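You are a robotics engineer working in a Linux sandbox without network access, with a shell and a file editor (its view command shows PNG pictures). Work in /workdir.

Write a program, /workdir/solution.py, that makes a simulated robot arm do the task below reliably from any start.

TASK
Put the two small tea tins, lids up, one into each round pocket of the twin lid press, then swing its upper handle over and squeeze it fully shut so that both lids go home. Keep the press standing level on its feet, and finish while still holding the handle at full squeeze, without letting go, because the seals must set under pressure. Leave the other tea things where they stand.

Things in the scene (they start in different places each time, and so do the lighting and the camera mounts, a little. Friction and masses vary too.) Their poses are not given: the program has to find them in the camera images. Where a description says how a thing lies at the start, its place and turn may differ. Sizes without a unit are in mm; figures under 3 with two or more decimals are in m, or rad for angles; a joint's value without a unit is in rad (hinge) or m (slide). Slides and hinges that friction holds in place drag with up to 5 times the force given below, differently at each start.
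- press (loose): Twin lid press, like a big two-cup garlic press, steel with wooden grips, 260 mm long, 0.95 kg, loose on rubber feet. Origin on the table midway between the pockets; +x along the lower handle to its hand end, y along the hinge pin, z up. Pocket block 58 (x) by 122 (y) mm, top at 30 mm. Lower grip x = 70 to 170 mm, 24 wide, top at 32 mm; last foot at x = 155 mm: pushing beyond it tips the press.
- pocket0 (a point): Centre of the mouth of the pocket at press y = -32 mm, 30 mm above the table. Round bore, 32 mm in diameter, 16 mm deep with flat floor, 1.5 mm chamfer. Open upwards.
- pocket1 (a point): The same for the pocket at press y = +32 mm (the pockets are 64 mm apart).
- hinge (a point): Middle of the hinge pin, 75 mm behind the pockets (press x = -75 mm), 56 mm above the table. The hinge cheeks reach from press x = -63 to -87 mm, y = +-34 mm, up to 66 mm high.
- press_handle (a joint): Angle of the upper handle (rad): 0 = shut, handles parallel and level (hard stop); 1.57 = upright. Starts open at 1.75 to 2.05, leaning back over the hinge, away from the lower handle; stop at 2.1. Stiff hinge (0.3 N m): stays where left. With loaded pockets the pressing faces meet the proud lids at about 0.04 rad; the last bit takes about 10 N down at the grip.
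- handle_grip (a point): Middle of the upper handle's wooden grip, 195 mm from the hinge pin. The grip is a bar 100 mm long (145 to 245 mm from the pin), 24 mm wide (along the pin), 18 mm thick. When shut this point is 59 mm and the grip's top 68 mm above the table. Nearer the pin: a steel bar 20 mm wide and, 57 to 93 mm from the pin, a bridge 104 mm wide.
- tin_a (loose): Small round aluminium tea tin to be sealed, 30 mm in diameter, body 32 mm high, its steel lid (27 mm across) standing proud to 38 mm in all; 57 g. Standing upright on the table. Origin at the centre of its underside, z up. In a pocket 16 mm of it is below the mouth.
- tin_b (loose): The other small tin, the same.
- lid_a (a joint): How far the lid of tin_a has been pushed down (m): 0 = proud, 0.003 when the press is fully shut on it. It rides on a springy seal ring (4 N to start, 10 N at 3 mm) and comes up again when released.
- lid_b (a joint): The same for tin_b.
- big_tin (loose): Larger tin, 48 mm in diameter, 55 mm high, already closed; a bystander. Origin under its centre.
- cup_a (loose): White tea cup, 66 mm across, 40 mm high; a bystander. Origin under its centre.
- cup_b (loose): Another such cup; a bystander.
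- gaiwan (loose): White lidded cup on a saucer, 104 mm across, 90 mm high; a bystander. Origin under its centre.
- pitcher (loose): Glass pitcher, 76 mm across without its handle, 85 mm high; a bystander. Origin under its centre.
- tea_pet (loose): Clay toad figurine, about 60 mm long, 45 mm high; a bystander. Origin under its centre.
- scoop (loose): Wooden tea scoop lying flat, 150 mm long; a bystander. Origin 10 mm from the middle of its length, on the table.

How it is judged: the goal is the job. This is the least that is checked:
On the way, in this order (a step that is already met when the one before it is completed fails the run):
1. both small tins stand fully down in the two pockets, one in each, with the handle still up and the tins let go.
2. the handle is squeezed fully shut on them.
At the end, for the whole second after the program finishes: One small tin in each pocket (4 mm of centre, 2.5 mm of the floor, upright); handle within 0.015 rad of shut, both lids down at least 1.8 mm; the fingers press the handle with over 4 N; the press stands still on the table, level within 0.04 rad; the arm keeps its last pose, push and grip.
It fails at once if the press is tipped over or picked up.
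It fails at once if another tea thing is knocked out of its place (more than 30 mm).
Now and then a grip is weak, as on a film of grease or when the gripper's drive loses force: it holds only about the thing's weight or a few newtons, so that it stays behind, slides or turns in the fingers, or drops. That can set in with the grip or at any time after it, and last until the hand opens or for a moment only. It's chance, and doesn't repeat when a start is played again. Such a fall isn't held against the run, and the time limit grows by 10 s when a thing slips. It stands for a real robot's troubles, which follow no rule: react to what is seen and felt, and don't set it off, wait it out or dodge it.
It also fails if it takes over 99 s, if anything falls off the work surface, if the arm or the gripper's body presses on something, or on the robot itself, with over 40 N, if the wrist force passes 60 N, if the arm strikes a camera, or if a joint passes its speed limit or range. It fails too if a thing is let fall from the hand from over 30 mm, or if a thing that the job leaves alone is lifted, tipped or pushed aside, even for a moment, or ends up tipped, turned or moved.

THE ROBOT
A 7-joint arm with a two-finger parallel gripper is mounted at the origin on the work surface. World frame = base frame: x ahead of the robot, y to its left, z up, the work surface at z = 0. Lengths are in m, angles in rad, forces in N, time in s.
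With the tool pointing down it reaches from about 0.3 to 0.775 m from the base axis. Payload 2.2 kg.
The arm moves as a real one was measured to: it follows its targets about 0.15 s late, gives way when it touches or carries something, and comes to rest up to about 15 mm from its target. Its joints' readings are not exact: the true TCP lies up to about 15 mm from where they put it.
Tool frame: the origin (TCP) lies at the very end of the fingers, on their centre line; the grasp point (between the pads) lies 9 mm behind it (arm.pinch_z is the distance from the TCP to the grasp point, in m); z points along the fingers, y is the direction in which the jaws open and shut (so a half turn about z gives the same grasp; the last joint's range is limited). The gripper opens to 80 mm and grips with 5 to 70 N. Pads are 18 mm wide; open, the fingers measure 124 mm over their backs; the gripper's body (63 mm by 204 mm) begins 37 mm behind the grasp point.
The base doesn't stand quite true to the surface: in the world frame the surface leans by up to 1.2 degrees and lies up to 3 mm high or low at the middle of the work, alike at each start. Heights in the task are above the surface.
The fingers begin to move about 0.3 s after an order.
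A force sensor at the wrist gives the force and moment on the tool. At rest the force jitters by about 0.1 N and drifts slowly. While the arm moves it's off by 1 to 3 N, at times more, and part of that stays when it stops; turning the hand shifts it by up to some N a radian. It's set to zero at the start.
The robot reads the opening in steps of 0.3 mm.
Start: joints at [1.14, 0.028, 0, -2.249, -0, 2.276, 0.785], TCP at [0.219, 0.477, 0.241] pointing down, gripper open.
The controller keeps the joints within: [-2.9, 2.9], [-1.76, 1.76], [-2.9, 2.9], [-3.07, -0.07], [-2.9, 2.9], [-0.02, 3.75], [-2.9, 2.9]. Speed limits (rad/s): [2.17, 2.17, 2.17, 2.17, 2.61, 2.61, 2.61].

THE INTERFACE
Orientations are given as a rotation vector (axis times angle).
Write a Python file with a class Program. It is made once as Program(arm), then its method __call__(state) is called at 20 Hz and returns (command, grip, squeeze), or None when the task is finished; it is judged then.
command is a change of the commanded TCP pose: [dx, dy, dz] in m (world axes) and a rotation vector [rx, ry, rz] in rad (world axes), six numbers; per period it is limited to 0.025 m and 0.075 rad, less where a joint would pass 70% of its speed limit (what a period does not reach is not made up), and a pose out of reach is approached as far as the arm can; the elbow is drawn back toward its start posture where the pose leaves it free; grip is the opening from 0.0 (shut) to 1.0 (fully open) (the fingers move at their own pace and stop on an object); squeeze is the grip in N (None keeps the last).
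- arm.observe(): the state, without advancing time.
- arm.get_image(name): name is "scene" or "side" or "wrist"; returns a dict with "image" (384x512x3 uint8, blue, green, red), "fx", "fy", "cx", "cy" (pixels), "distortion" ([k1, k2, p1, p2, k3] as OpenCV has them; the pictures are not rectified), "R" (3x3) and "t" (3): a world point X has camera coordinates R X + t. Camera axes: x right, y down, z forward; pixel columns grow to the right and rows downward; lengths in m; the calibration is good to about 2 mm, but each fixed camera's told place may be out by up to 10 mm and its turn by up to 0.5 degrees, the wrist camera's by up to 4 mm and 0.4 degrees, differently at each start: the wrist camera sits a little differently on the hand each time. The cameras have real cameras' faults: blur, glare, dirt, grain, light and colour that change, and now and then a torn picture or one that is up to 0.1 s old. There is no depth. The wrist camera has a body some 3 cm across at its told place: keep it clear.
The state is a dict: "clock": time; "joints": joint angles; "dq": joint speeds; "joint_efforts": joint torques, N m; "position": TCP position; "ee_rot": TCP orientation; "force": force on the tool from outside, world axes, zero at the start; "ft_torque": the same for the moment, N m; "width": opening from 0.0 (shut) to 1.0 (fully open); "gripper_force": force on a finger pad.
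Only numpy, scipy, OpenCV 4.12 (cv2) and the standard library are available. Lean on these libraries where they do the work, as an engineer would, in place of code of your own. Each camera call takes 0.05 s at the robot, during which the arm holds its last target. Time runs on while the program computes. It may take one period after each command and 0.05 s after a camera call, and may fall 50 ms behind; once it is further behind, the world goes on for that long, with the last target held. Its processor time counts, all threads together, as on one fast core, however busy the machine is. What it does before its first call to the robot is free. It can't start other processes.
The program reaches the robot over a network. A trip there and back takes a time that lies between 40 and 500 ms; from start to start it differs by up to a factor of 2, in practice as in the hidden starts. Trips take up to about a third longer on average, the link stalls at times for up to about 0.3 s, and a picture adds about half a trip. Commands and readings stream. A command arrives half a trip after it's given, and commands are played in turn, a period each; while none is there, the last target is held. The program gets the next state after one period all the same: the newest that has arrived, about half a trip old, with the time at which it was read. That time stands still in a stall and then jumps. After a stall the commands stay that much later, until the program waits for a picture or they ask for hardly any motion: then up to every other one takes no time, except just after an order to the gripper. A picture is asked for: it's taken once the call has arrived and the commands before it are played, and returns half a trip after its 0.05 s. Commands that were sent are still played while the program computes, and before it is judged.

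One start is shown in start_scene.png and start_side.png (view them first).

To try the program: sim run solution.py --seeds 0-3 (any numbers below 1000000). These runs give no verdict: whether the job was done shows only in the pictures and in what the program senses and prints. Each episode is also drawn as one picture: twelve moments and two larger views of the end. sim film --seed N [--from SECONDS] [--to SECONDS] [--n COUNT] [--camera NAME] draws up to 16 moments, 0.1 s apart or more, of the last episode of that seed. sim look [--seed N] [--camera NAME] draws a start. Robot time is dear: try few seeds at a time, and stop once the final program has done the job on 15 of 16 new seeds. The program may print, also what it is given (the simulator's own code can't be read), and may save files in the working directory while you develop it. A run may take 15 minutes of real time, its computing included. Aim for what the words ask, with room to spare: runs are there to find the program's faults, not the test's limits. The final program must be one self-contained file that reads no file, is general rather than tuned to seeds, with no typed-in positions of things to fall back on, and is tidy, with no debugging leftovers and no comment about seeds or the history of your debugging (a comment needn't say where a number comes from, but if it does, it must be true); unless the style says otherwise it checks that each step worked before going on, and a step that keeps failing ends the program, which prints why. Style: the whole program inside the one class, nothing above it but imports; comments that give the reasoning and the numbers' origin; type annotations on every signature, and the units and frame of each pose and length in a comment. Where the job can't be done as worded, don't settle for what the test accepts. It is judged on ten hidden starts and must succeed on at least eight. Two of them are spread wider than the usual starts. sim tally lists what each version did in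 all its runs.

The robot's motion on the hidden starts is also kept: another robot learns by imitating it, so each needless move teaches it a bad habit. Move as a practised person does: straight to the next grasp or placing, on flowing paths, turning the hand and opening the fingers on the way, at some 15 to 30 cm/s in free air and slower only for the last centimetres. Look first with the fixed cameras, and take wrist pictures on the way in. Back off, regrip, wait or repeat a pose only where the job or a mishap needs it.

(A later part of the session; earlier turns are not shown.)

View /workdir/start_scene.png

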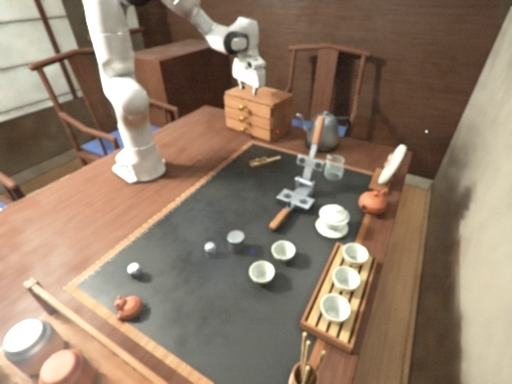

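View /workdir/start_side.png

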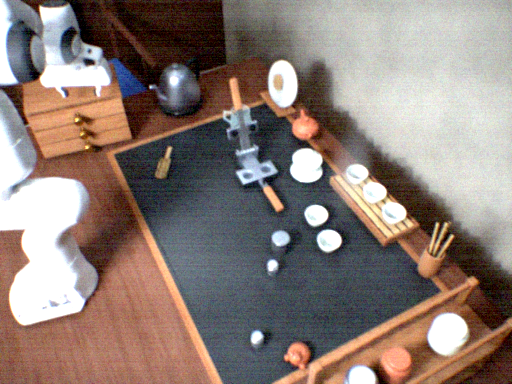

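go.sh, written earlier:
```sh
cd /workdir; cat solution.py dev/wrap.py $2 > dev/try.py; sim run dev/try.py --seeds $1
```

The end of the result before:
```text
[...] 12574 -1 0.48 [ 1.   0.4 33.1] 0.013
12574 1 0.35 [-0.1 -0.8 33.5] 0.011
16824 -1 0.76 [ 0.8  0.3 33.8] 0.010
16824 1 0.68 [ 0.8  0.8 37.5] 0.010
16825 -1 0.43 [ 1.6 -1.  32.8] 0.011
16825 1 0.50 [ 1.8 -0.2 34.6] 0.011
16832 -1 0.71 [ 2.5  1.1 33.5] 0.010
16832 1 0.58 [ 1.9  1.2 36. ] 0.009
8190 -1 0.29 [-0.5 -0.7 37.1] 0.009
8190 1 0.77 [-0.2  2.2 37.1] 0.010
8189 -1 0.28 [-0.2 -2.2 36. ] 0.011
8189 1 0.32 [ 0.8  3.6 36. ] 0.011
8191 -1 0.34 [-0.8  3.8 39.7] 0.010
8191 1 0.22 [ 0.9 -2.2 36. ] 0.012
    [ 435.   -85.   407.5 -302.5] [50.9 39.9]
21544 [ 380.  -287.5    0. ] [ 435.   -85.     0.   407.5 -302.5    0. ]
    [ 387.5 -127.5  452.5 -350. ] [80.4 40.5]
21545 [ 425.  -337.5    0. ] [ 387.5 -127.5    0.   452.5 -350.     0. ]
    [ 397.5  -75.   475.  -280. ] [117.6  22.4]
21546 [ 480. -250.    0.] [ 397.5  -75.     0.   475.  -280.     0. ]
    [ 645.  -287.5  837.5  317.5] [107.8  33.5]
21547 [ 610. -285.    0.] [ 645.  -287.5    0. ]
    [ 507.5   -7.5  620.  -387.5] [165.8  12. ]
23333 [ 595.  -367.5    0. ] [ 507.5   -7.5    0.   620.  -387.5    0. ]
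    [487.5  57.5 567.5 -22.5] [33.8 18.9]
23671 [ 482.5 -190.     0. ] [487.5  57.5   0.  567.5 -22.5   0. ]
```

```bash
cd /workdir; cat solution.py
```

```bash
cd /workdir; cat dev/go.sh dev/wrap.py dev/drop.py dev/ed.py dev/show.py dev/tr.py; ls dev data
```

```text
from typing import Any, Callable, Generator, Optional, Sequence

import cv2
import numpy as np
from scipy.interpolate import BSpline, interp1d
from scipy.spatial.transform import Rotation


class Program:
    """Loads two tea tins into the twin lid press and holds the press squeezed shut.

    Units are m, rad, N and s, and the frame is the world's, unless a comment says otherwise.
    A hand pose is [x, y, z, yaw, lean]: the grasp point, the heading of the tool's x axis (the
    camera's side) and the turn about the jaws' axis that takes the fingertips toward that heading.
    A press pose is [x, y, z, yaw] of its origin. A standing tin's place is the middle of its underside.

    The fixed cameras place things to some 2 cm. Everything finer comes from the wrist camera,
    which shares the arm's reading error, so that the error drops out close by.
    The job is one generator that yields a command each period.
    """

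    Command = tuple[np.ndarray, float, float]
    Steps = Generator[Command, None, Any]
    View = dict[str, Any]

    class Failure(Exception):
        """A step that cannot be got to work."""

    # From the task (m; the press's parts in its own frame).
    TIN_RADIUS, TIN_BODY, TIN_HEIGHT = 0.015, 0.032, 0.038
    BLOCK_X, BLOCK_Y, BLOCK_TOP = 0.029, 0.061, 0.030
    POCKET_Y, POCKET_DEPTH = 0.032, 0.016
    HINGE = np.array([-0.075, 0.0, 0.056])
    GRIP_RISE = 0.003  # the shut grip's middle is 59 mm high, the pin 56 mm
    STROKE = 0.080
    PERIOD = 0.05  # s
    UP = np.array([0.0, 0.0, 1.0])
    # Measured in wrist pictures (m): the 27 mm lid has twelve sides, hence its mean radius, and bears a
    # round boss; the body has a band whose lower edge is 26 mm up.
    LID_RADIUS, BOSS_RADIUS, BAND_HEIGHT = 0.0132, 0.010, 0.026

    AREA = (0.24, 0.84, -0.50, 0.50)  # the mat, which is searched: x from, x to, y from, y to (m)
    CELL = 0.0025  # of a plan view (m)

    # Upright at a pocket, the camera (75 mm off the tool's axis) would meet the open handle, and on
    # the other side the last joint runs out of range. Leaning 20 degrees away from the handle leaves
    # 2 cm of room and points the camera straight down.
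    LEAN = 0.35  # rad
    HOLD_HEIGHT = 0.032  # m, grasp point over a tin's underside: the pads' corners stay 4 mm off the block
    CARRY_HEIGHT = 0.15  # m, of the grasp point: a held tin passes 3 cm over the gaiwan
    HOLD_RADIUS = 0.221  # m from the pin: the handle's end clears the palm, the push stays inside the last foot
    UPRIGHT = 1.5  # rad, handle angle below which the push on it also holds the press down
    READY = 0.06  # m, opening on the way to a grasp
    LAG = 0.23  # s from giving a target to reading it back, measured
    NUDGE = 0.4  # share of the position error added to the target at once, against the joints' stiction
    TRIES = 4

    def __init__(self, arm: Any) -> None:
        self.arm = arm
        self.state: dict[str, Any] = {}
        self.pose = np.zeros(5)  # the hand pose wanted now
        self.sent = (np.zeros(3), Rotation.identity())  # the TCP pose commanded so far
        self.trail: list[np.ndarray] = []  # recent [time, *pose]
        self.trim = np.zeros(6)  # shift and turn added to the wanted pose so that the arm gets there
        self.miss = np.zeros(3)  # the position error now
        self.hang = np.zeros(3)  # from the grasp point to the underside of a tin being inserted, tool frame
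        self.rest = np.zeros(3)  # the force reading just before the handle is gripped
        self.opening, self.squeeze = self.STROKE, 30.0
        self.told_mount: Optional[tuple[np.ndarray, np.ndarray]] = None  # R, t from tool frame to wrist camera
        self.pad_scores: list[Callable[[np.ndarray, float], np.ndarray]] = []  # one per calibration picture
        self.pad_votes = 0.0  # their sum over a lattice of mounts
        self.mount = np.zeros(3)  # the wrist camera's true place less its told one, tool frame
        self.fixed: list[Program.View] = []  # the side and the scene view of the start
        self.press_seen = np.zeros(4)  # press pose in the side view
        self.press = np.zeros(4)  # press pose as the arm has to reach for it
        self.press_known = False  # whether the wrist camera has seen the press
        self.shift = np.zeros(3)  # where the arm last found a tin, less where the side view showed it
        self.steps = self._job()

    def __call__(self, state: dict[str, Any]) -> Optional[Command]:
        self.state = state
        try:
            return next(self.steps, None)
        except self.Failure as failure:
            print(f"Stopped: {failure}.")
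            return None

    # ------------------------------------------------------------------ the job

    def _job(self) -> Steps:
        turn = Rotation.from_rotvec(self.state["ee_rot"])
        heading = turn.apply([1.0, 0.0, 0.0])
        self.pose = np.r_[self._grasp_point(), np.arctan2(heading[1], heading[0]), 0.0]
        self.sent = (np.array(self.state["position"]), turn)
        self._picture("wrist", calibrate=True)
        tins, angle = self._survey()
        for side, tin in zip((-1.0, 1.0), tins):
            yield from self._load(tin, side)
        yield from self._shut(angle)
        print("Both tins are in, and the handle is held at full squeeze.")

    def _survey(self) -> tuple[list[np.ndarray], float]:
        """Finds the press; returns the tins' places, nearest to the press first, and the handle's angle."""
        for _ in range(self.TRIES):
            self.fixed = [self._picture("side"), self._picture("scene")]
            (press, match), (other, other_match) = (self._find_press(view) for view in self.fixed)
            agree = np.linalg.norm((other - press)[:2]) < 0.05
            if match < (1.1 if agree else 1.5):  # a clear press gives 1.6 to 1.9
                continue
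            self.press_seen, self.press = press, press.copy()
            if agree and other_match > 1.1:  # shift the scene view onto the side view
                self.fixed[1]["t"] = self.fixed[1]["t"] + self.fixed[1]["R"] @ (other - press)[:3]
            tins = self._find_tins()
            if len(tins) >= 2:
                return sorted(tins[:2], key=lambda tin: np.linalg.norm(tin - press[:3])), self._find_handle()
        raise self.Failure("the fixed cameras do not show the press and two tins")

    def _load(self, home: np.ndarray, side: float) -> Steps:
        """Brings the tin seen at `home` into the pocket on `side` (the sign of its press y)."""
        places = [home]
        for attempt in range(self.TRIES + 2):
            if not places:
                if (yield from self._is_loaded(side)):
                    return
                places = yield from self._search(home)
            if (yield from self._pick(places.pop(0), home, may_lie=attempt > 0)):
                if (yield from self._place(side)):
                    return
                print("The tin slipped or is not seated; looking for it.")
                places = []
        raise self.Failure("a tin could not be brought into its pocket")

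    def _pick(self, seen: np.ndarray, home: np.ndarray, may_lie: bool) -> Steps:
        """Grasps the tin seen at `seen`; returns whether it is between the fingers.

        If it `may_lie` on its side, and does, it is first stood up at `home`, where there is room.
        """
        by_handle = np.linalg.norm(self._in_press(seen)[:2] - self.HINGE[:2]) < 0.16
        yaw = self._clear_yaw(seen, 0.45 if by_handle else np.pi, self.LEAN)
        # From 5 cm over the grasp and 2 cm back, the whole tin shows beyond the fingertips.
        over = seen + self.shift - 0.02 * self._heading(yaw) + (self.HOLD_HEIGHT + 0.05) * self.UP
        yield from self._travel(np.r_[over, yaw, self.LEAN], opening=self.READY)
        yield from self._settle(0.012)
        tin, match, view = self._look(lambda view: self._locate_tin(view, seen + self.shift), 0.5, calibrate=True)
        if may_lie:
            lying, lying_match = self._locate_lying_tin(view, seen + self.shift)
            if lying_match > max(0.2, self._upright_match(view, tin)):
                yield from self._stand_up(lying, home)
                return (yield from self._pick(home, home, may_lie=False))
            if match > 0.5 and tin[2] > (seen + self.shift)[2] + 0.013:  # the 30 mm foot looks like a nearer lid
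                raise self.Failure("a fallen tin stands on its lid")
        if match < 0.25:
            return False
        if not may_lie:
            self.shift = tin - seen
        if not self.press_known:
            self.press[:3] = self.press_seen[:3] + self.shift
        grasp = np.r_[tin + self.HOLD_HEIGHT * self.UP, yaw, self.LEAN]
        yield from self._grasp(grasp, self.UP, 45.0)
        return self._holds_tin()

    def _grasp(self, grasp: np.ndarray, retreat: np.ndarray, squeeze: float) -> Steps:
        """Comes in against the direction `retreat` to hand pose `grasp` and closes, unless something is in the way."""
        before = self._force()

        def blocked() -> bool:
            return np.linalg.norm(self._force() - before) > 6.0

        yield from self._glide([grasp + np.r_[0.035 * retreat, 0, 0], grasp], speed=0.12, stop=blocked)
        self.opening, self.squeeze = (self.opening if blocked() else 0.0), squeeze
        gaps = [self._gap()]
        while self.opening == 0.0 and len(gaps) < 2.0 / self.PERIOD:
            free = gaps[-1] > 0.036  # the arm comes to rest while the fingers close
            if free:
                self.rest = self._force()
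            yield self._aim(self.pose, servo=free)
            gaps.append(self._gap())
            if gaps[-1] < 0.015 or (not free and len(gaps) > 3 and gaps[-3] - gaps[-1] < 0.0008
                                    and self.state["gripper_force"] > 2.0):
                return

    def _over_pocket(self, side: float) -> np.ndarray:
        """The hand pose, 30 mm over the mouth and 12 mm back, that shows the block's outline past a held tin."""
        yaw = self._clear_yaw(self._pocket(side, self.press_seen), 0.45, self.LEAN)
        over = self._pocket(side) + (self.POCKET_DEPTH + self.HOLD_HEIGHT + 0.03) * self.UP
        return np.r_[over - 0.012 * self._heading(yaw), yaw, self.LEAN]

    def _place(self, side: float) -> Steps:
        """Carries the held tin to its pocket and lets go; returns whether it stands in there."""
        over = self._over_pocket(side)
        yield from self._travel(over, stop=lambda: not self._holds_tin())
        for _ in range(self.TRIES):
            yield from self._settle(0.008)
            if not self._holds_tin():
                return False
            view = self._update_press()
            self.hang, tilt = self._locate_held_tin(view)
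            lean = self.LEAN + np.clip(tilt - np.clip(tilt, -0.05, 0.05), -0.06, 0.35)  # the bore forgives 0.05 rad
            seated = np.r_[self._pocket(side) - self._attitude(over[3], lean).apply(self.hang), over[3], lean]
            inside = yield from self._insert(seated)
            self.hang = np.zeros(3)
            if inside:
                yield from self._open(0.044)  # this keeps the fingers 1 cm off the other tin
                return self._look(lambda view: self._locate_seated_tin(view, side), 0.25)[1] > 0.25
            yield from self._glide([self.pose + [0, 0, 0.025, 0, 0], over], speed=0.12)
        raise self.Failure("the tin does not go into its pocket")

    def _update_press(self) -> View:
        """Takes the press's pose from a wrist picture of its block, and returns that picture."""
        press, match, view = self._look(self._locate_block, 0.55)
        if match < 0.25:
            raise self.Failure("the wrist camera does not show the pocket block")
        self.press, self.press_known = press, True
        return view

    def _insert(self, seated: np.ndarray) -> Steps:
        """Lowers the held tin toward hand pose `seated` until it bears; returns whether that is deep in the bore.

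        The arm's joints stick at each stop, so the tin is lined up in one unbroken, slow descent. If it lands
        on the chamfer or the rim, it is worked in with a small, widening circle under a firmer push.
        """
        mouth = seated[2] + self.POCKET_DEPTH
        pose = np.r_[seated[:2], mouth + 0.018, seated[3:]]
        yield from self._glide([pose + [0, 0, 0.008, 0, 0], pose], speed=0.1, end_speed=0.025)
        rest, touched, worked = self._force(), False, 0.0
        for _ in range(int(6.0 / self.PERIOD)):
            short = self._grasp_point()[2] - seated[2]  # of the floor; good to about 4 mm
            if short > self.POCKET_DEPTH + 0.004:
                rest += 0.3 * (self._force() - rest)
            force = self._force() - rest
            if (short < 0.005 and force[2] > 4.0) or short < -0.01 or worked > 2.0 or not self._holds_tin():
                break
            touched = touched or np.linalg.norm(force) > 1.5
            if short > 0.005 and (force[2] > 3.0 or (worked and short > 0.008)):
                worked += self.PERIOD
                pose[2] -= 0.003 * self.PERIOD * np.clip(7.0 - force[2], -8.0, 6.0)
            elif short > self.POCKET_DEPTH and pose[2] < mouth + 0.005 and np.linalg.norm(self.miss[:2]) > 0.001:
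                pose[2] -= 0.006 * self.PERIOD  # not lined up yet
            else:
                pose[2] -= 0.025 * self.PERIOD
            if touched:
                pose[:2] += 0.002 * self.PERIOD * force[:2]
            circling = min(0.006 * worked, 0.005) * self._heading(8.0 * worked) * (short > 0.008)
            yield self._aim(pose + np.r_[circling, 0, 0], servo=not touched and short > self.POCKET_DEPTH - 0.004)
        pose[2] = self._grasp_point()[2]
        yield self._aim(pose, servo=False)
        return pose[2] < seated[2] + 0.005

    def _shut(self, angle: float) -> Steps:
        """Takes the handle, last seen at `angle`, swings it over and keeps it squeezed."""
        # Up in front of the handle, and over its end only once the fingers are higher than that (0.3 m).
        over = self._over_handle(angle)
        rise = np.r_[self.press[:2], 0.345, over[3], max(over[4], 0.2)]
        corners = [self.pose + [0, 0, 0.1, 0, 0], rise, np.r_[over[:2], 0.345, over[3:]], over]
        for _ in range(self.TRIES):
            yield from self._glide(corners, opening=self.READY)
            if (yield from self._take_handle(angle)) and (yield from self._swing()) and (yield from self._bear_down()):
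                return
            print("The grip on the handle did not hold; taking it again.")
            angle = yield from self._let_go_handle()
            corners = [self.pose + [0, 0, 0.04, 0, 0], self._over_handle(angle)]
        raise self.Failure("the handle could not be held shut")

    def _over_handle(self, angle: float) -> np.ndarray:
        """The hand pose that looks at the handle's end from 6 cm, leaning back as the handle does.

        It leans back less, or forward, to keep the wrist (0.2 m up the tool) within 0.72 m of the base's axis.
< truncated lines 268-797 >
...= self._lattice((-0.016, 0.0, 0.016), (-0.056, -0.046, -0.036, 0.036, 0.046, 0.056), (-0.005, -0.02))
        body = self._lattice((-0.03, -0.015, 0.0, 0.015), np.arange(-0.115, 0.116, 0.01), (-0.025,))
        shank = self._lattice((-0.06,), np.arange(-0.1, 0.101, 0.02), np.arange(-0.2, -0.05, 0.02))
        local = self._attitude(0.0, lean).apply(np.r_[fingers, body, shank])
        local = local[(np.hypot(local[:, 0], local[:, 1]) > 0.033) & (local[:, 2] < 0.04)]  # off the tin, and low
        turns = np.linspace(-leeway, leeway, 2 * int(leeway / 0.085) + 1)
        poses = np.c_[np.tile(tin + self.HOLD_HEIGHT * self.UP, (len(turns), 1)), self._facing() + turns]
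        points = self._placed(poses, local)
        taken = np.minimum(*(self._read(self._things(view), self._project(view, points)) for view in self.fixed))
        if np.linalg.norm(self._in_press(tin)[:2]) < self.POCKET_Y + 0.005:  # at a pocket the block is no obstacle
            taken *= (np.abs(self._in_press(points)[..., 1]) > 0.085) | (self._in_press(points)[..., 0] > 0.08)
            apart = np.linalg.norm(points[:, :, None, :2] - self._tall_things(tin), axis=-1).min(-1, initial=1.0)
            taken += np.clip((0.05 - apart) / 0.01, 0, 2)
        # The back of the wrist and the body's ends keep off the rack 6 cm beyond the mat's right edge, the wrist
        # is neither cramped nor stretched (0.42 to 0.76 m from the base's axis), and the last joint has room.
        ends = [[-0.05, 0.0, -0.24], [0.0, -0.105, -0.07], [0.0, 0.105, -0.07]]
        ends = self._placed(poses, self._attitude(0.0, lean).apply(ends))
        reach = np.hypot(ends[:, 0, 0], ends[:, 0, 1])
        last_joint = np.abs(np.pi / 4 + np.arctan2(tin[1], tin[0]) - poses[:, 3])
        excess = np.c_[self.AREA[2] - 0.025 - ends[..., 1].min(1), 0.42 - reach, reach - 0.76, last_joint - 2.3]
        cost = taken.sum(1) + np.maximum(excess, 0.0) @ [1000, 100, 500, 50] + 2.0 * np.abs(turns)
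        return float(poses[cost.argmin(), 3])

    # ------------------------------------------------------------------ fine fits in the wrist picture

    def _fit_mount(self, view: View) -> None:
        """Finds where the camera really sits from the edges of the two black pads, in all such pictures so far.

        As measured in wrist pictures, a pad is 17.2 mm wide and 8.5 mm thick, and its sharp edges run
        from 4 to 18.5 mm behind the TCP.
        """
        share = np.linspace(0.12, 0.88, 10)[:, None]
        edges = []  # mm, tool frame: points, the direction off the pad, and whether the white finger lies there
        for sign in (-1.0, 1.0):
            inner, outer = sign * (500 * self._gap() + np.array([0.5, 8.5]))
            for start, end, outward, white in (([8.6, outer, -4], [8.6, outer, -18.5], [0, sign, 0], 1),
                                               ([8.6, outer, -18.5], [-8.6, outer, -18.5], [0, sign, 0], 1),
                                               ([8.6, inner, -4], [8.6, outer + 4 * sign, -4], [1, 0, 1], 0),
                                               ([-8.6, inner, -18.5], [-8.6, outer, -18.5], [-1, 0, -1], 0)):
                edges.append(np.c_[start + share * np.subtract(end, start), np.tile([*outward, white], (len(share), 1))])
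        edges, told = np.concatenate(edges), dict(view)

        def score(mounts: np.ndarray, width: float) -> np.ndarray:
            points = (edges[:, :3] / 1000 - mounts[:, None]) @ told["tool_R"].T + told["tcp"]
            step = np.tanh(self._contrast(told, "light", points, edges[:, 3:6] @ told["tool_R"].T, width) / 0.6)
            return np.where(edges[:, 6] > 0, -step, np.abs(step)).mean(1)

        guesses = self._lattice(*[np.linspace(-0.005, 0.005, 11)] * 3)
        self.pad_scores.append(score)
        self.pad_votes = self.pad_votes + score(guesses, 2.0)
        self.mount, _ = self._climb(lambda mounts: sum(each(mounts, 1.2) for each in self.pad_scores),
                                    guesses[np.argmax(self.pad_votes)], np.eye(3), (0.0005, 0.0002))

    def _locate_tin(self, view: View, guess: np.ndarray) -> tuple[np.ndarray, float]:
        """The place of the tin that stands within 4 cm of `guess`, and its match (0.6 to 0.85 for a clear one)."""
        area = (guess[0] - 0.065, guess[0] + 0.065, guess[1] - 0.065, guess[1] + 0.065)
        spots, _ = self._peaks(self._lid_map(view, guess[2] + self.TIN_HEIGHT, area, 0.021), area, 3, 11)
        fits = [self._fit_outline(view, np.r_[spot, guess[2]]) for spot in spots if np.linalg.norm(spot - guess[:2]) < 0.04]
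        return max(fits, key=lambda fit: fit[1], default=(guess, 0.0))

    def _fit_outline(self, view: View, tin: np.ndarray) -> tuple[np.ndarray, float]:
        """Fits a standing tin whose top is bright against the mat; its apparent size gives its distance.

        The top's outline is the lid's rim, or the body's shoulder where that shows beyond it.
        """
        outward = self._circle(48)
        sight = tin + self.TIN_HEIGHT * self.UP - view["eye"]
        lid = self.LID_RADIUS * outward + self.TIN_HEIGHT * self.UP
        shoulder = self.TIN_RADIUS * outward + self.TIN_BODY * self.UP
        centre = self._project(view, tin + self.TIN_HEIGHT * self.UP)
        reach = [np.linalg.norm(self._project(view, tin + rim) - centre, axis=1) for rim in (lid, shoulder)]
        outline = np.where((reach[1] > reach[0])[:, None], shoulder, lid)

        def score(tins: np.ndarray, width: float = 1.3) -> np.ndarray:
            return np.tanh(self._contrast(view, "grey", tins[:, None] + outline, outward, width) / 90).mean(1)

        basis = np.array([[1.0, 0.0, 0.0], [0.0, 1.0, 0.0], -3 * sight / sight[2]])
        aside = np.linspace(-0.005, 0.005, 11)
        guesses = tin + self._lattice(aside, aside, np.linspace(-0.005, 0.005, 5)) @ basis
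        return self._climb(score, guesses[score(guesses, 3.0).argmax()], basis, (0.0006, 0.0003, 0.0001))

    def _circle_match(self, view: View, centres: np.ndarray, axes: np.ndarray, radius: float,
                      sector: tuple[float, float] = (0.0, 4.0)) -> np.ndarray:
        """The alignment of circles round `centres` (m, 3) in the xy planes of `axes`, over a `sector` (middle, half-width)."""
        circle = self._circle(48)
        circle = circle[circle @ self._heading(sector[0]) >= np.cos(min(sector[1], np.pi)) - 1e-9]
        to_world = np.swapaxes(axes, -1, -2)
        return self._alignment(view, centres[:, None] + radius * circle @ to_world, np.cross(self.UP, circle) @ to_world)

    def _fit_top(self, view: View, lid: np.ndarray, axes: np.ndarray, spread: Sequence[float]) -> tuple[np.ndarray, float]:
        """Fits a lid's middle by its thin circles, which show even against the steel block; a clear match is 0.5 to 0.9.

        `lid` is a guess, good to within `spread` (toward the camera's side, along the jaws, along the sight).
        The columns of `axes` are the first two of these directions and the tin's axis.
        """
        band = (self.TIN_HEIGHT - self.BAND_HEIGHT) * axes[:, 2]
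        toward = (view["eye"] - lid) @ axes
        near = np.arctan2(toward[1], toward[0])

        def score(lids: np.ndarray) -> np.ndarray:
            return (self._circle_match(view, lids, axes, self.BOSS_RADIUS)
                    + 0.4 * self._circle_match(view, lids, axes, self.LID_RADIUS, (near + np.pi, 1.9))
                    + 0.3 * self._circle_match(view, lids - band, axes, self.TIN_RADIUS, (near, 1.0)))

        basis = np.array([axes[:, 0], axes[:, 1], 4 * (lid - view["eye"]) / np.linalg.norm(toward)])
        guesses = lid + self._lattice(*(np.arange(-half, half + 1e-6, 0.0005) for half in np.divide(spread, [1, 1, 4]))) @ basis
        return self._climb(score, guesses[score(guesses).argmax()], basis, (0.0002, 0.0001))

    def _upright_match(self, view: View, tin: np.ndarray) -> float:
        """The alignment of a standing tin's lid, for comparison with that of a lying tin."""
        lid = (tin + self.TIN_HEIGHT * self.UP)[None]
        return float(self._circle_match(view, lid, np.eye(3), self.LID_RADIUS)[0])

    def _locate_held_tin(self, view: View) -> tuple[np.ndarray, float]:
        """The held tin's underside from the grasp point (tool frame), and its turn about the jaws' axis.

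        The lid fixes the tin's top, the near arc of its foot the turn. If glare hides the lid, the tin is
        taken to sit as it was grasped.
        """
        grasp = view["tcp"] - view["tool_R"][:, 2] * self.arm.pinch_z
        axes = view["tool_R"] @ self._attitude(0.0, self.LEAN).inv().as_matrix()
        underside, tilt = grasp - self.HOLD_HEIGHT * axes[:, 2], 0.0
        lid, match = self._fit_top(view, underside + self.TIN_HEIGHT * axes[:, 2], axes, (0.007, 0.0025, 0.008))
        if match > 0.3:
            tilts = np.arange(-0.3, 0.301, 0.005)
            frames = axes @ Rotation.from_euler("y", tilts[:, None]).as_matrix()
            feet = lid - self.TIN_HEIGHT * frames[:, :, 2]
            fit = self._circle_match(view, feet + 0.001 * frames[:, :, 2], frames, self.TIN_RADIUS, (0.45, 1.1))
            best = np.argmax(fit - 0.4 * np.abs(tilts))
            underside, tilt = feet[best], float(tilts[best])
        return view["tool_R"].T @ (underside - grasp), tilt

    def _locate_seated_tin(self, view: View, side: float) -> tuple[np.ndarray, float]:
        """The lid of a tin that stands on a pocket's floor, and its match; that is 0 for one standing higher."""
        due = self._pocket(side) + (self.TIN_HEIGHT - 0.002) * self.UP  # the block's fit comes out about 2 mm high
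        lid, match = self._fit_top(view, due, Rotation.from_euler("z", self.pose[3]).as_matrix(), (0.003, 0.003, 0.004))
        return lid, match * (np.linalg.norm((lid - due)[:2]) < 0.0045 and lid[2] < due[2] + 0.008)

    def _locate_lying_tin(self, view: View, guess: np.ndarray) -> tuple[np.ndarray, float]:
        """The pose ([x, y, z] of its middle, heading of its lid) of a tin lying within 3 cm of `guess`, and its match."""
        # In the tin's frame (x toward the lid): its two flanks, and the upper arcs of its ends, band and shoulder.
        half, arc = self.TIN_HEIGHT / 2, self._circle(32)[2:15, [2, 0, 1]]
        flanks = self._lattice(np.linspace(-0.017, 0.011, 14), (-self.TIN_RADIUS, self.TIN_RADIUS), (0.0,))
        rings = ((0.0, self.TIN_RADIUS), (0.003, self.TIN_RADIUS), (self.BAND_HEIGHT, self.TIN_RADIUS),
                 (self.TIN_BODY, self.TIN_RADIUS), (self.TIN_HEIGHT, self.LID_RADIUS))
        points = np.concatenate([flanks] + [radius * arc + [height - half, 0.0, 0.0] for height, radius in rings])
        tangents = np.concatenate([0 * flanks + [1.0, 0.0, 0.0]] + [np.cross([1.0, 0.0, 0.0], arc)] * len(rings))

        def score(poses: np.ndarray, every: int = 1) -> np.ndarray:
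            turned = self._placed(poses * [0, 0, 0, 1], tangents[::every])
            return self._alignment(view, self._placed(poses, points[::every]), turned)

        aside = np.arange(-0.03, 0.031, 0.002)
        guesses = np.r_[guess, 0.0] + self._lattice(aside, aside, [self.TIN_RADIUS], np.arange(32) * np.pi / 16)
        basis = np.diag([1.0, 1.0, 0.0, 60.0])[[0, 1, 3]]
        return max((self._climb(score, pose, basis, (0.001, 0.0004)) for pose in guesses[np.argsort(-score(guesses, 3))[:20]]),
                   key=lambda fit: fit[1])

    def _locate_block(self, view: View) -> tuple[np.ndarray, float]:
        """The press's pose from the outline of its block's top, less where the bars join it, and its match."""
        outline = np.concatenate([
            np.c_[self._lattice(xs, ys, [self.BLOCK_TOP]), np.tile(outward, (len(xs) * len(ys), 1))]
            for sign in (-1.0, 1.0) for xs, ys, outward in (
                (np.linspace(-0.026, 0.026, 22), [sign * self.BLOCK_Y], [0, sign, 0]),
                ([-self.BLOCK_X], sign * np.linspace(0.028, 0.058, 12), [-1, 0, 0]),
                ([self.BLOCK_X], sign * np.linspace(0.013, 0.058, 16), [1, 0, 0]))])
        outward = Rotation.from_euler("z", self.press[3]).apply(outline[:, 3:])

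        def score(poses: np.ndarray, width: float = 1.3) -> np.ndarray:
            return np.tanh(self._contrast(view, "grey", self._placed(poses, outline[:, :3]), outward, width) / 70).mean(1)

        sight = self._on_press([0.0, 0.0, self.BLOCK_TOP]) - view["eye"]
        basis = np.array([[1.0, 0, 0, 0], [0, 1.0, 0, 0], [*(-2 * sight / sight[2]), 0], [0, 0, 0, 15.0]])
        aside = np.arange(-0.024, 0.025, 0.004)
        guesses = self.press + self._lattice(aside, aside, (-0.004, 0.0, 0.004), (-0.004, 0.0, 0.004)) @ basis
        pose, _ = self._climb(lambda poses: score(poses, 4.0), guesses[score(guesses, 8.0).argmax()], basis, (0.002, 0.001))
        return self._climb(score, pose, basis, (0.0006, 0.0003, 0.0001))

    def _locate_handle(self, view: View, angle: float) -> tuple[np.ndarray, float]:
        """The point to grip the handle at, from the wooden grip's outline near `angle`, and its match."""
        corners = self._lattice((0.148, 0.242), (-0.009, 0.009), (-0.006, 0.006))
        corners = np.concatenate([corners + bevel for bevel in 0.003 * np.r_[np.eye(3), -np.eye(3)]])

        def score(guesses: np.ndarray, width: float = 1.5) -> np.ndarray:
            """Each guess is the handle's angle, and how far it is off along the pin and away from it."""
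            rims = []
            for turn, aside, outward in guesses:
                points = self._placed(self.press[None], self._handle_points(turn, corners + [outward, aside, 0.0]))[0]
                hull = cv2.convexHull(self._project(view, points).astype(np.float32))[:, 0]
                hull = np.r_[hull, hull[:1]]
                along = np.r_[0.0, np.cumsum(np.linalg.norm(np.diff(hull, axis=0), axis=1))]
                rims.append([np.interp(np.linspace(0, along[-1], 80, endpoint=False), along, row) for row in hull.T])
            rims = np.transpose(rims, (0, 2, 1))
            normal = (np.roll(rims, -1, 1) - np.roll(rims, 1, 1))[..., ::-1] * [1, -1]
            normal *= width / np.linalg.norm(normal, axis=-1, keepdims=True)
            step = self._read(view["orange"], rims - normal) - self._read(view["orange"], rims + normal)
            return np.tanh(step / 0.4).mean(1) - 0.03 * (guesses[:, 2] / 0.005) ** 2

        guesses = self._lattice(angle + np.arange(-0.2, 0.201, 0.025), np.arange(-0.015, 0.016, 0.005), [0.0])
        basis = np.diag([4.0, 1.0, 1.0])
        fit, _ = self._climb(lambda fits: score(fits, 5.0), guesses[score(guesses, 10.0).argmax()], basis, (0.002,))
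        fit, match = self._climb(score, fit, basis, (0.001, 0.0004))
        # 3.5 mm toward the grip's top, since the pads creep the other way as the handle pivots between them.
        return self._on_press(self._handle_points(fit[0], np.array([self.HOLD_RADIUS + fit[2], fit[1], 0.0035]))), match
```

```text
cd /workdir; cat solution.py dev/wrap.py $2 > dev/try.py; sim run dev/try.py --seeds $1

import pickle, os, inspect
np.set_printoptions(suppress=True)
_Base=Program
class Program(_Base):
    def __init__(self,arm):
        self.log=[]; self.pics=[]; self.ev=[]; self.phase=''
        super().__init__(arm)
    def __call__(self,s):
        try: r=super().__call__(s)
        except Exception:
            self.dump(); raise
        g=self.steps; names=[]
        while g is not None and g.gi_frame is not None: names.append(g.gi_code.co_name); g=g.gi_yieldfrom
        self.log.append((s,self.pose.copy(),self.trim.copy(),'/'.join(names[2:]),self.press.copy()))
        if r is None:
            self._picture('wrist'); self._picture('side'); self.dump()
        elif len(self.log)%40==0: self.dump(False)
        return self.fault(r) if r is not None else r
    def fault(self,r): return r
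    def dump(self,say=True):
        if not say:
            if len(self.log)==40: print('log',os.getpid())
            pickle.dump((self.log[-40:],),open('/workdir/data/part_%d.pkl'%os.getpid(),'ab')); return
        pickle.dump((self.log,self.pics,self.ev),open('/workdir/data/run_%d.pkl'%os.getpid(),'wb'))
    def _picture(self,name,*a,**k):
        v=super()._picture(name,*a,**k)
        c={n:v[n] for n in('image','fx','fy','cx','cy','distortion','R','t','eye','tool_R','tcp') if n in v}
        c.update(name=name,state=self.state,i=len(self.log),press=self.press.copy(),mount=self.mount.copy()); self.pics.append(c)
        return v
def _spy(n):
    f=getattr(_Base,n)
    def show(self,r):
        def fmt(x):
            if isinstance(x,(tuple,list)): return '('+' '.join(fmt(y) for y in x)+')'
            if isinstance(x,np.ndarray): return str(np.round(x*1000,1))
            return '%.3f'%x if isinstance(x,float) else str(x)
        x=''
        if n=='_locate_handle': x='polar'+fmt(self._handle_polar(r[0]))
        if n=='_locate_seated_tin': x=fmt(Rotation.from_euler('z',-self.press[3]).apply(r[0]-self.press[:3])-[0,0,.052])
        if n=='_locate_held_tin': x=fmt(self._attitude(0.,self.LEAN).apply(r[0]))+fmt(self.last_top)
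        if n=='_fit_top': self.last_top=r[1]; return
        if n=='_insert': x=fmt(self._grasp_point()-self.a0)+' T%.1f'%(self.state['clock']-self.t0)
        if n in('_swing','_bear_down'): x='polar '+fmt(self._handle_polar(self._grasp_point()))+' F'+str(np.round(self._force(),1))+' gap %.1f'%(self._gap()*1000)
        print('%.1f %s %s %s'%(self.state['clock'],n,fmt(r),x)); self.ev.append((len(self.log),len(self.pics),n,r))
    if inspect.isgeneratorfunction(f):
        def w(self,*a,**k):
            if n=='_insert': self.a0=a[0][:3]; self.t0=self.state['clock']
            r=yield from f(self,*a,**k); show(self,r); return r
        w.__code__=w.__code__.replace(co_name='')
    else:
        def w(self,*a,**k):
            r=f(self,*a,**k); show(self,r); return r
    setattr(Program,n,w)
for _n in '_survey _locate_tin _locate_held_tin _locate_block _insert _locate_seated_tin _fit_top _search _is_loaded _locate_lying_tin _upright_match _let_go_handle _locate_handle _swing _bear_down _pick _find_fallen _stand_up'.split():
    if hasattr(_Base,_n): _spy(_n)

_W=Program
class Program(_W):
    n=0
    def fault(self,r):
        if '_place' in self.log[-1][3] and '_travel' in self.log[-1][3] or self.n:
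            if not self.n: self.when=int(np.random.default_rng(int(abs(self.press[0])*1e6)).uniform(2,32)); print('drop at',self.when)
            self.n+=1
            if self.when<self.n<self.when+4: return r[0],.42,r[2]
        return r
import re
class Ed:
    def __init__(s): s.t=open('/workdir/solution.py').read()
    def r(s,a,b):
        assert s.t.count(a)==1,(s.t.count(a),a); s.t=s.t.replace(a,b)
    def fn(s,name,new):
        m=re.search(r'(    @staticmethod\n)?    def %s\(.*?(?=\n    def |\n    @|\n    # ---|\Z)'%name,s.t,re.S); assert m,name
        s.t=s.t[:m.start()]+(new.strip('\n')+'\n' if new else '')+s.t[m.end()+(0 if new else 1):]
    def save(s): open('/workdir/solution.py','w').write(s.t)
from off import *
log,pics,ev=pickle.load(open('data/run_%s.pkl'%sys.argv[1],'rb'))
a,P=mk(); ims=[]
sel=[int(x) for x in sys.argv[3:]] or range(3,len(pics))
s=2 if len(sel)<=4 else 1
for k in sel:
    c=pics[k]; im=big(c,s)
    for i,n,name,r in ev:
        if n-1!=k or r is None: continue
        if name=='_locate_tin': dots(P,c,im,circ(r[0]+[0,0,.038],.0135,12),s=s)
        if name=='_locate_seated_tin': dots(P,c,im,circ(r[0],.01,12),s=s)
        if name=='_locate_lying_tin': dots(P,c,im,P._placed(r[0][None],np.array([[-.019,.015,0],[-.019,-.015,0],[.013,.015,0],[.013,-.015,0],[.019,0,.013],[.025,0,0]])),(255,0,0),s=s)
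        if name=='_locate_held_tin': dots(P,c,im,circ(c['tcp']-c['tool_R'][:,2]*.0088+c['tool_R']@r[0],.015,12),s=s)
        if name=='_locate_block':
            for sd in(-1,1): dots(P,c,im,circ(P._pocket(sd,r[0])+[0,0,.016],.0175,12),(0,160,0),s=s)
        if name=='_locate_handle':
            P.press=c['press']; th=P._handle_polar(r[0])[0]-.0158; dots(P,c,im,P._placed(P.press[None],P._handle_points(th,P._lattice((.148,.242),(-.012,.012),(-.009,.009))))[0]+r[0]-P._on_press(P._handle_points(th,np.array([.221,0,.0035]))),s=s)
    cv2.putText(im,'%d t=%.1f'%(k,c['state']['clock']),(5,20),0,.6,(0,255,255),2); ims.append(im)
tile(ims,2 if s==2 else 4,'pics/%s.png'%sys.argv[2])
from off import *
log,pics,ev=pickle.load(open('data/run_%s.pkl'%sys.argv[1],'rb')); a,P=mk()
t0,t1,n=float(sys.argv[2]),float(sys.argv[3]),int(sys.argv[4])
for i,(s,q,tr,ph,pr) in enumerate(log):
    if t0<=s['clock']<=t1 and i%n==0:
        P.state=s; P.press=pr; g=P._grasp_point(); Rp=Ro.from_euler('z',-pr[3])
        e=np.degrees(Rp.apply((Ro.from_rotvec(s['ee_rot'])*P._attitude(*q[3:]).inv()).as_rotvec()))
        print('%.2f'%s['clock'],Rp.apply(g-pr[:3])*1000,'err',Rp.apply(g-q[:3])*1000,'trim',Rp.apply(tr[:3])*1000,'rot',e,'F',Rp.apply(s['force']),'w%.1f g%.0f'%(s['width']*80,s['gripper_force']),'pol %.3f %.3f'%P._handle_polar(g),ph)
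data:
ex_4306.pkl
ex_4307.pkl
ex_4310.pkl
part_12570.pkl
part_12571.pkl
part_12574.pkl
part_16824.pkl
part_16825.pkl
part_16828.pkl
part_16832.pkl
part_21544.pkl
part_21545.pkl
part_21546.pkl
part_21547.pkl
part_23333.pkl
part_23671.pkl
part_8189.pkl
part_8190.pkl
part_8191.pkl
run_12570.pkl
run_12571.pkl
run_12574.pkl
run_16824.pkl
run_16825.pkl
run_16828.pkl
run_16832.pkl
run_21544.pkl
run_21545.pkl
run_21546.pkl
run_21547.pkl
run_23333.pkl
run_23671.pkl
run_8189.pkl
run_8190.pkl
run_8191.pkl
snap000_1123.pkl
snap001_1127.pkl
snap002_1126.pkl
snap003_1121.pkl
snap004_1756.pkl
snap005_1757.pkl
snap006_1755.pkl
snap007_1759.pkl
snap008_2400.pkl
snap009_2406.pkl
snap010_2409.pkl
snap011_2403.pkl
snap012_3000.pkl
snap013_3003.pkl
snap014_3009.pkl
snap015_3006.pkl
snap016_3600.pkl
snap017_3609.pkl
snap018_3606.pkl
snap019_3603.pkl

dev:
bias.py
coarse.py
d.py
drop.py
drop1.py
e1.py
e2.py
e3.py
e4.py
ed.py
explore.py
go.sh
kin.py
off.py
pad.py
paths.py
prof.py
rect.py
show.py
snap.py
sysid.py
t1.py
t2.py
t3.py
t4.py
t5.py
tr.py
try.py
v1.py
wrap.py
z.py
```

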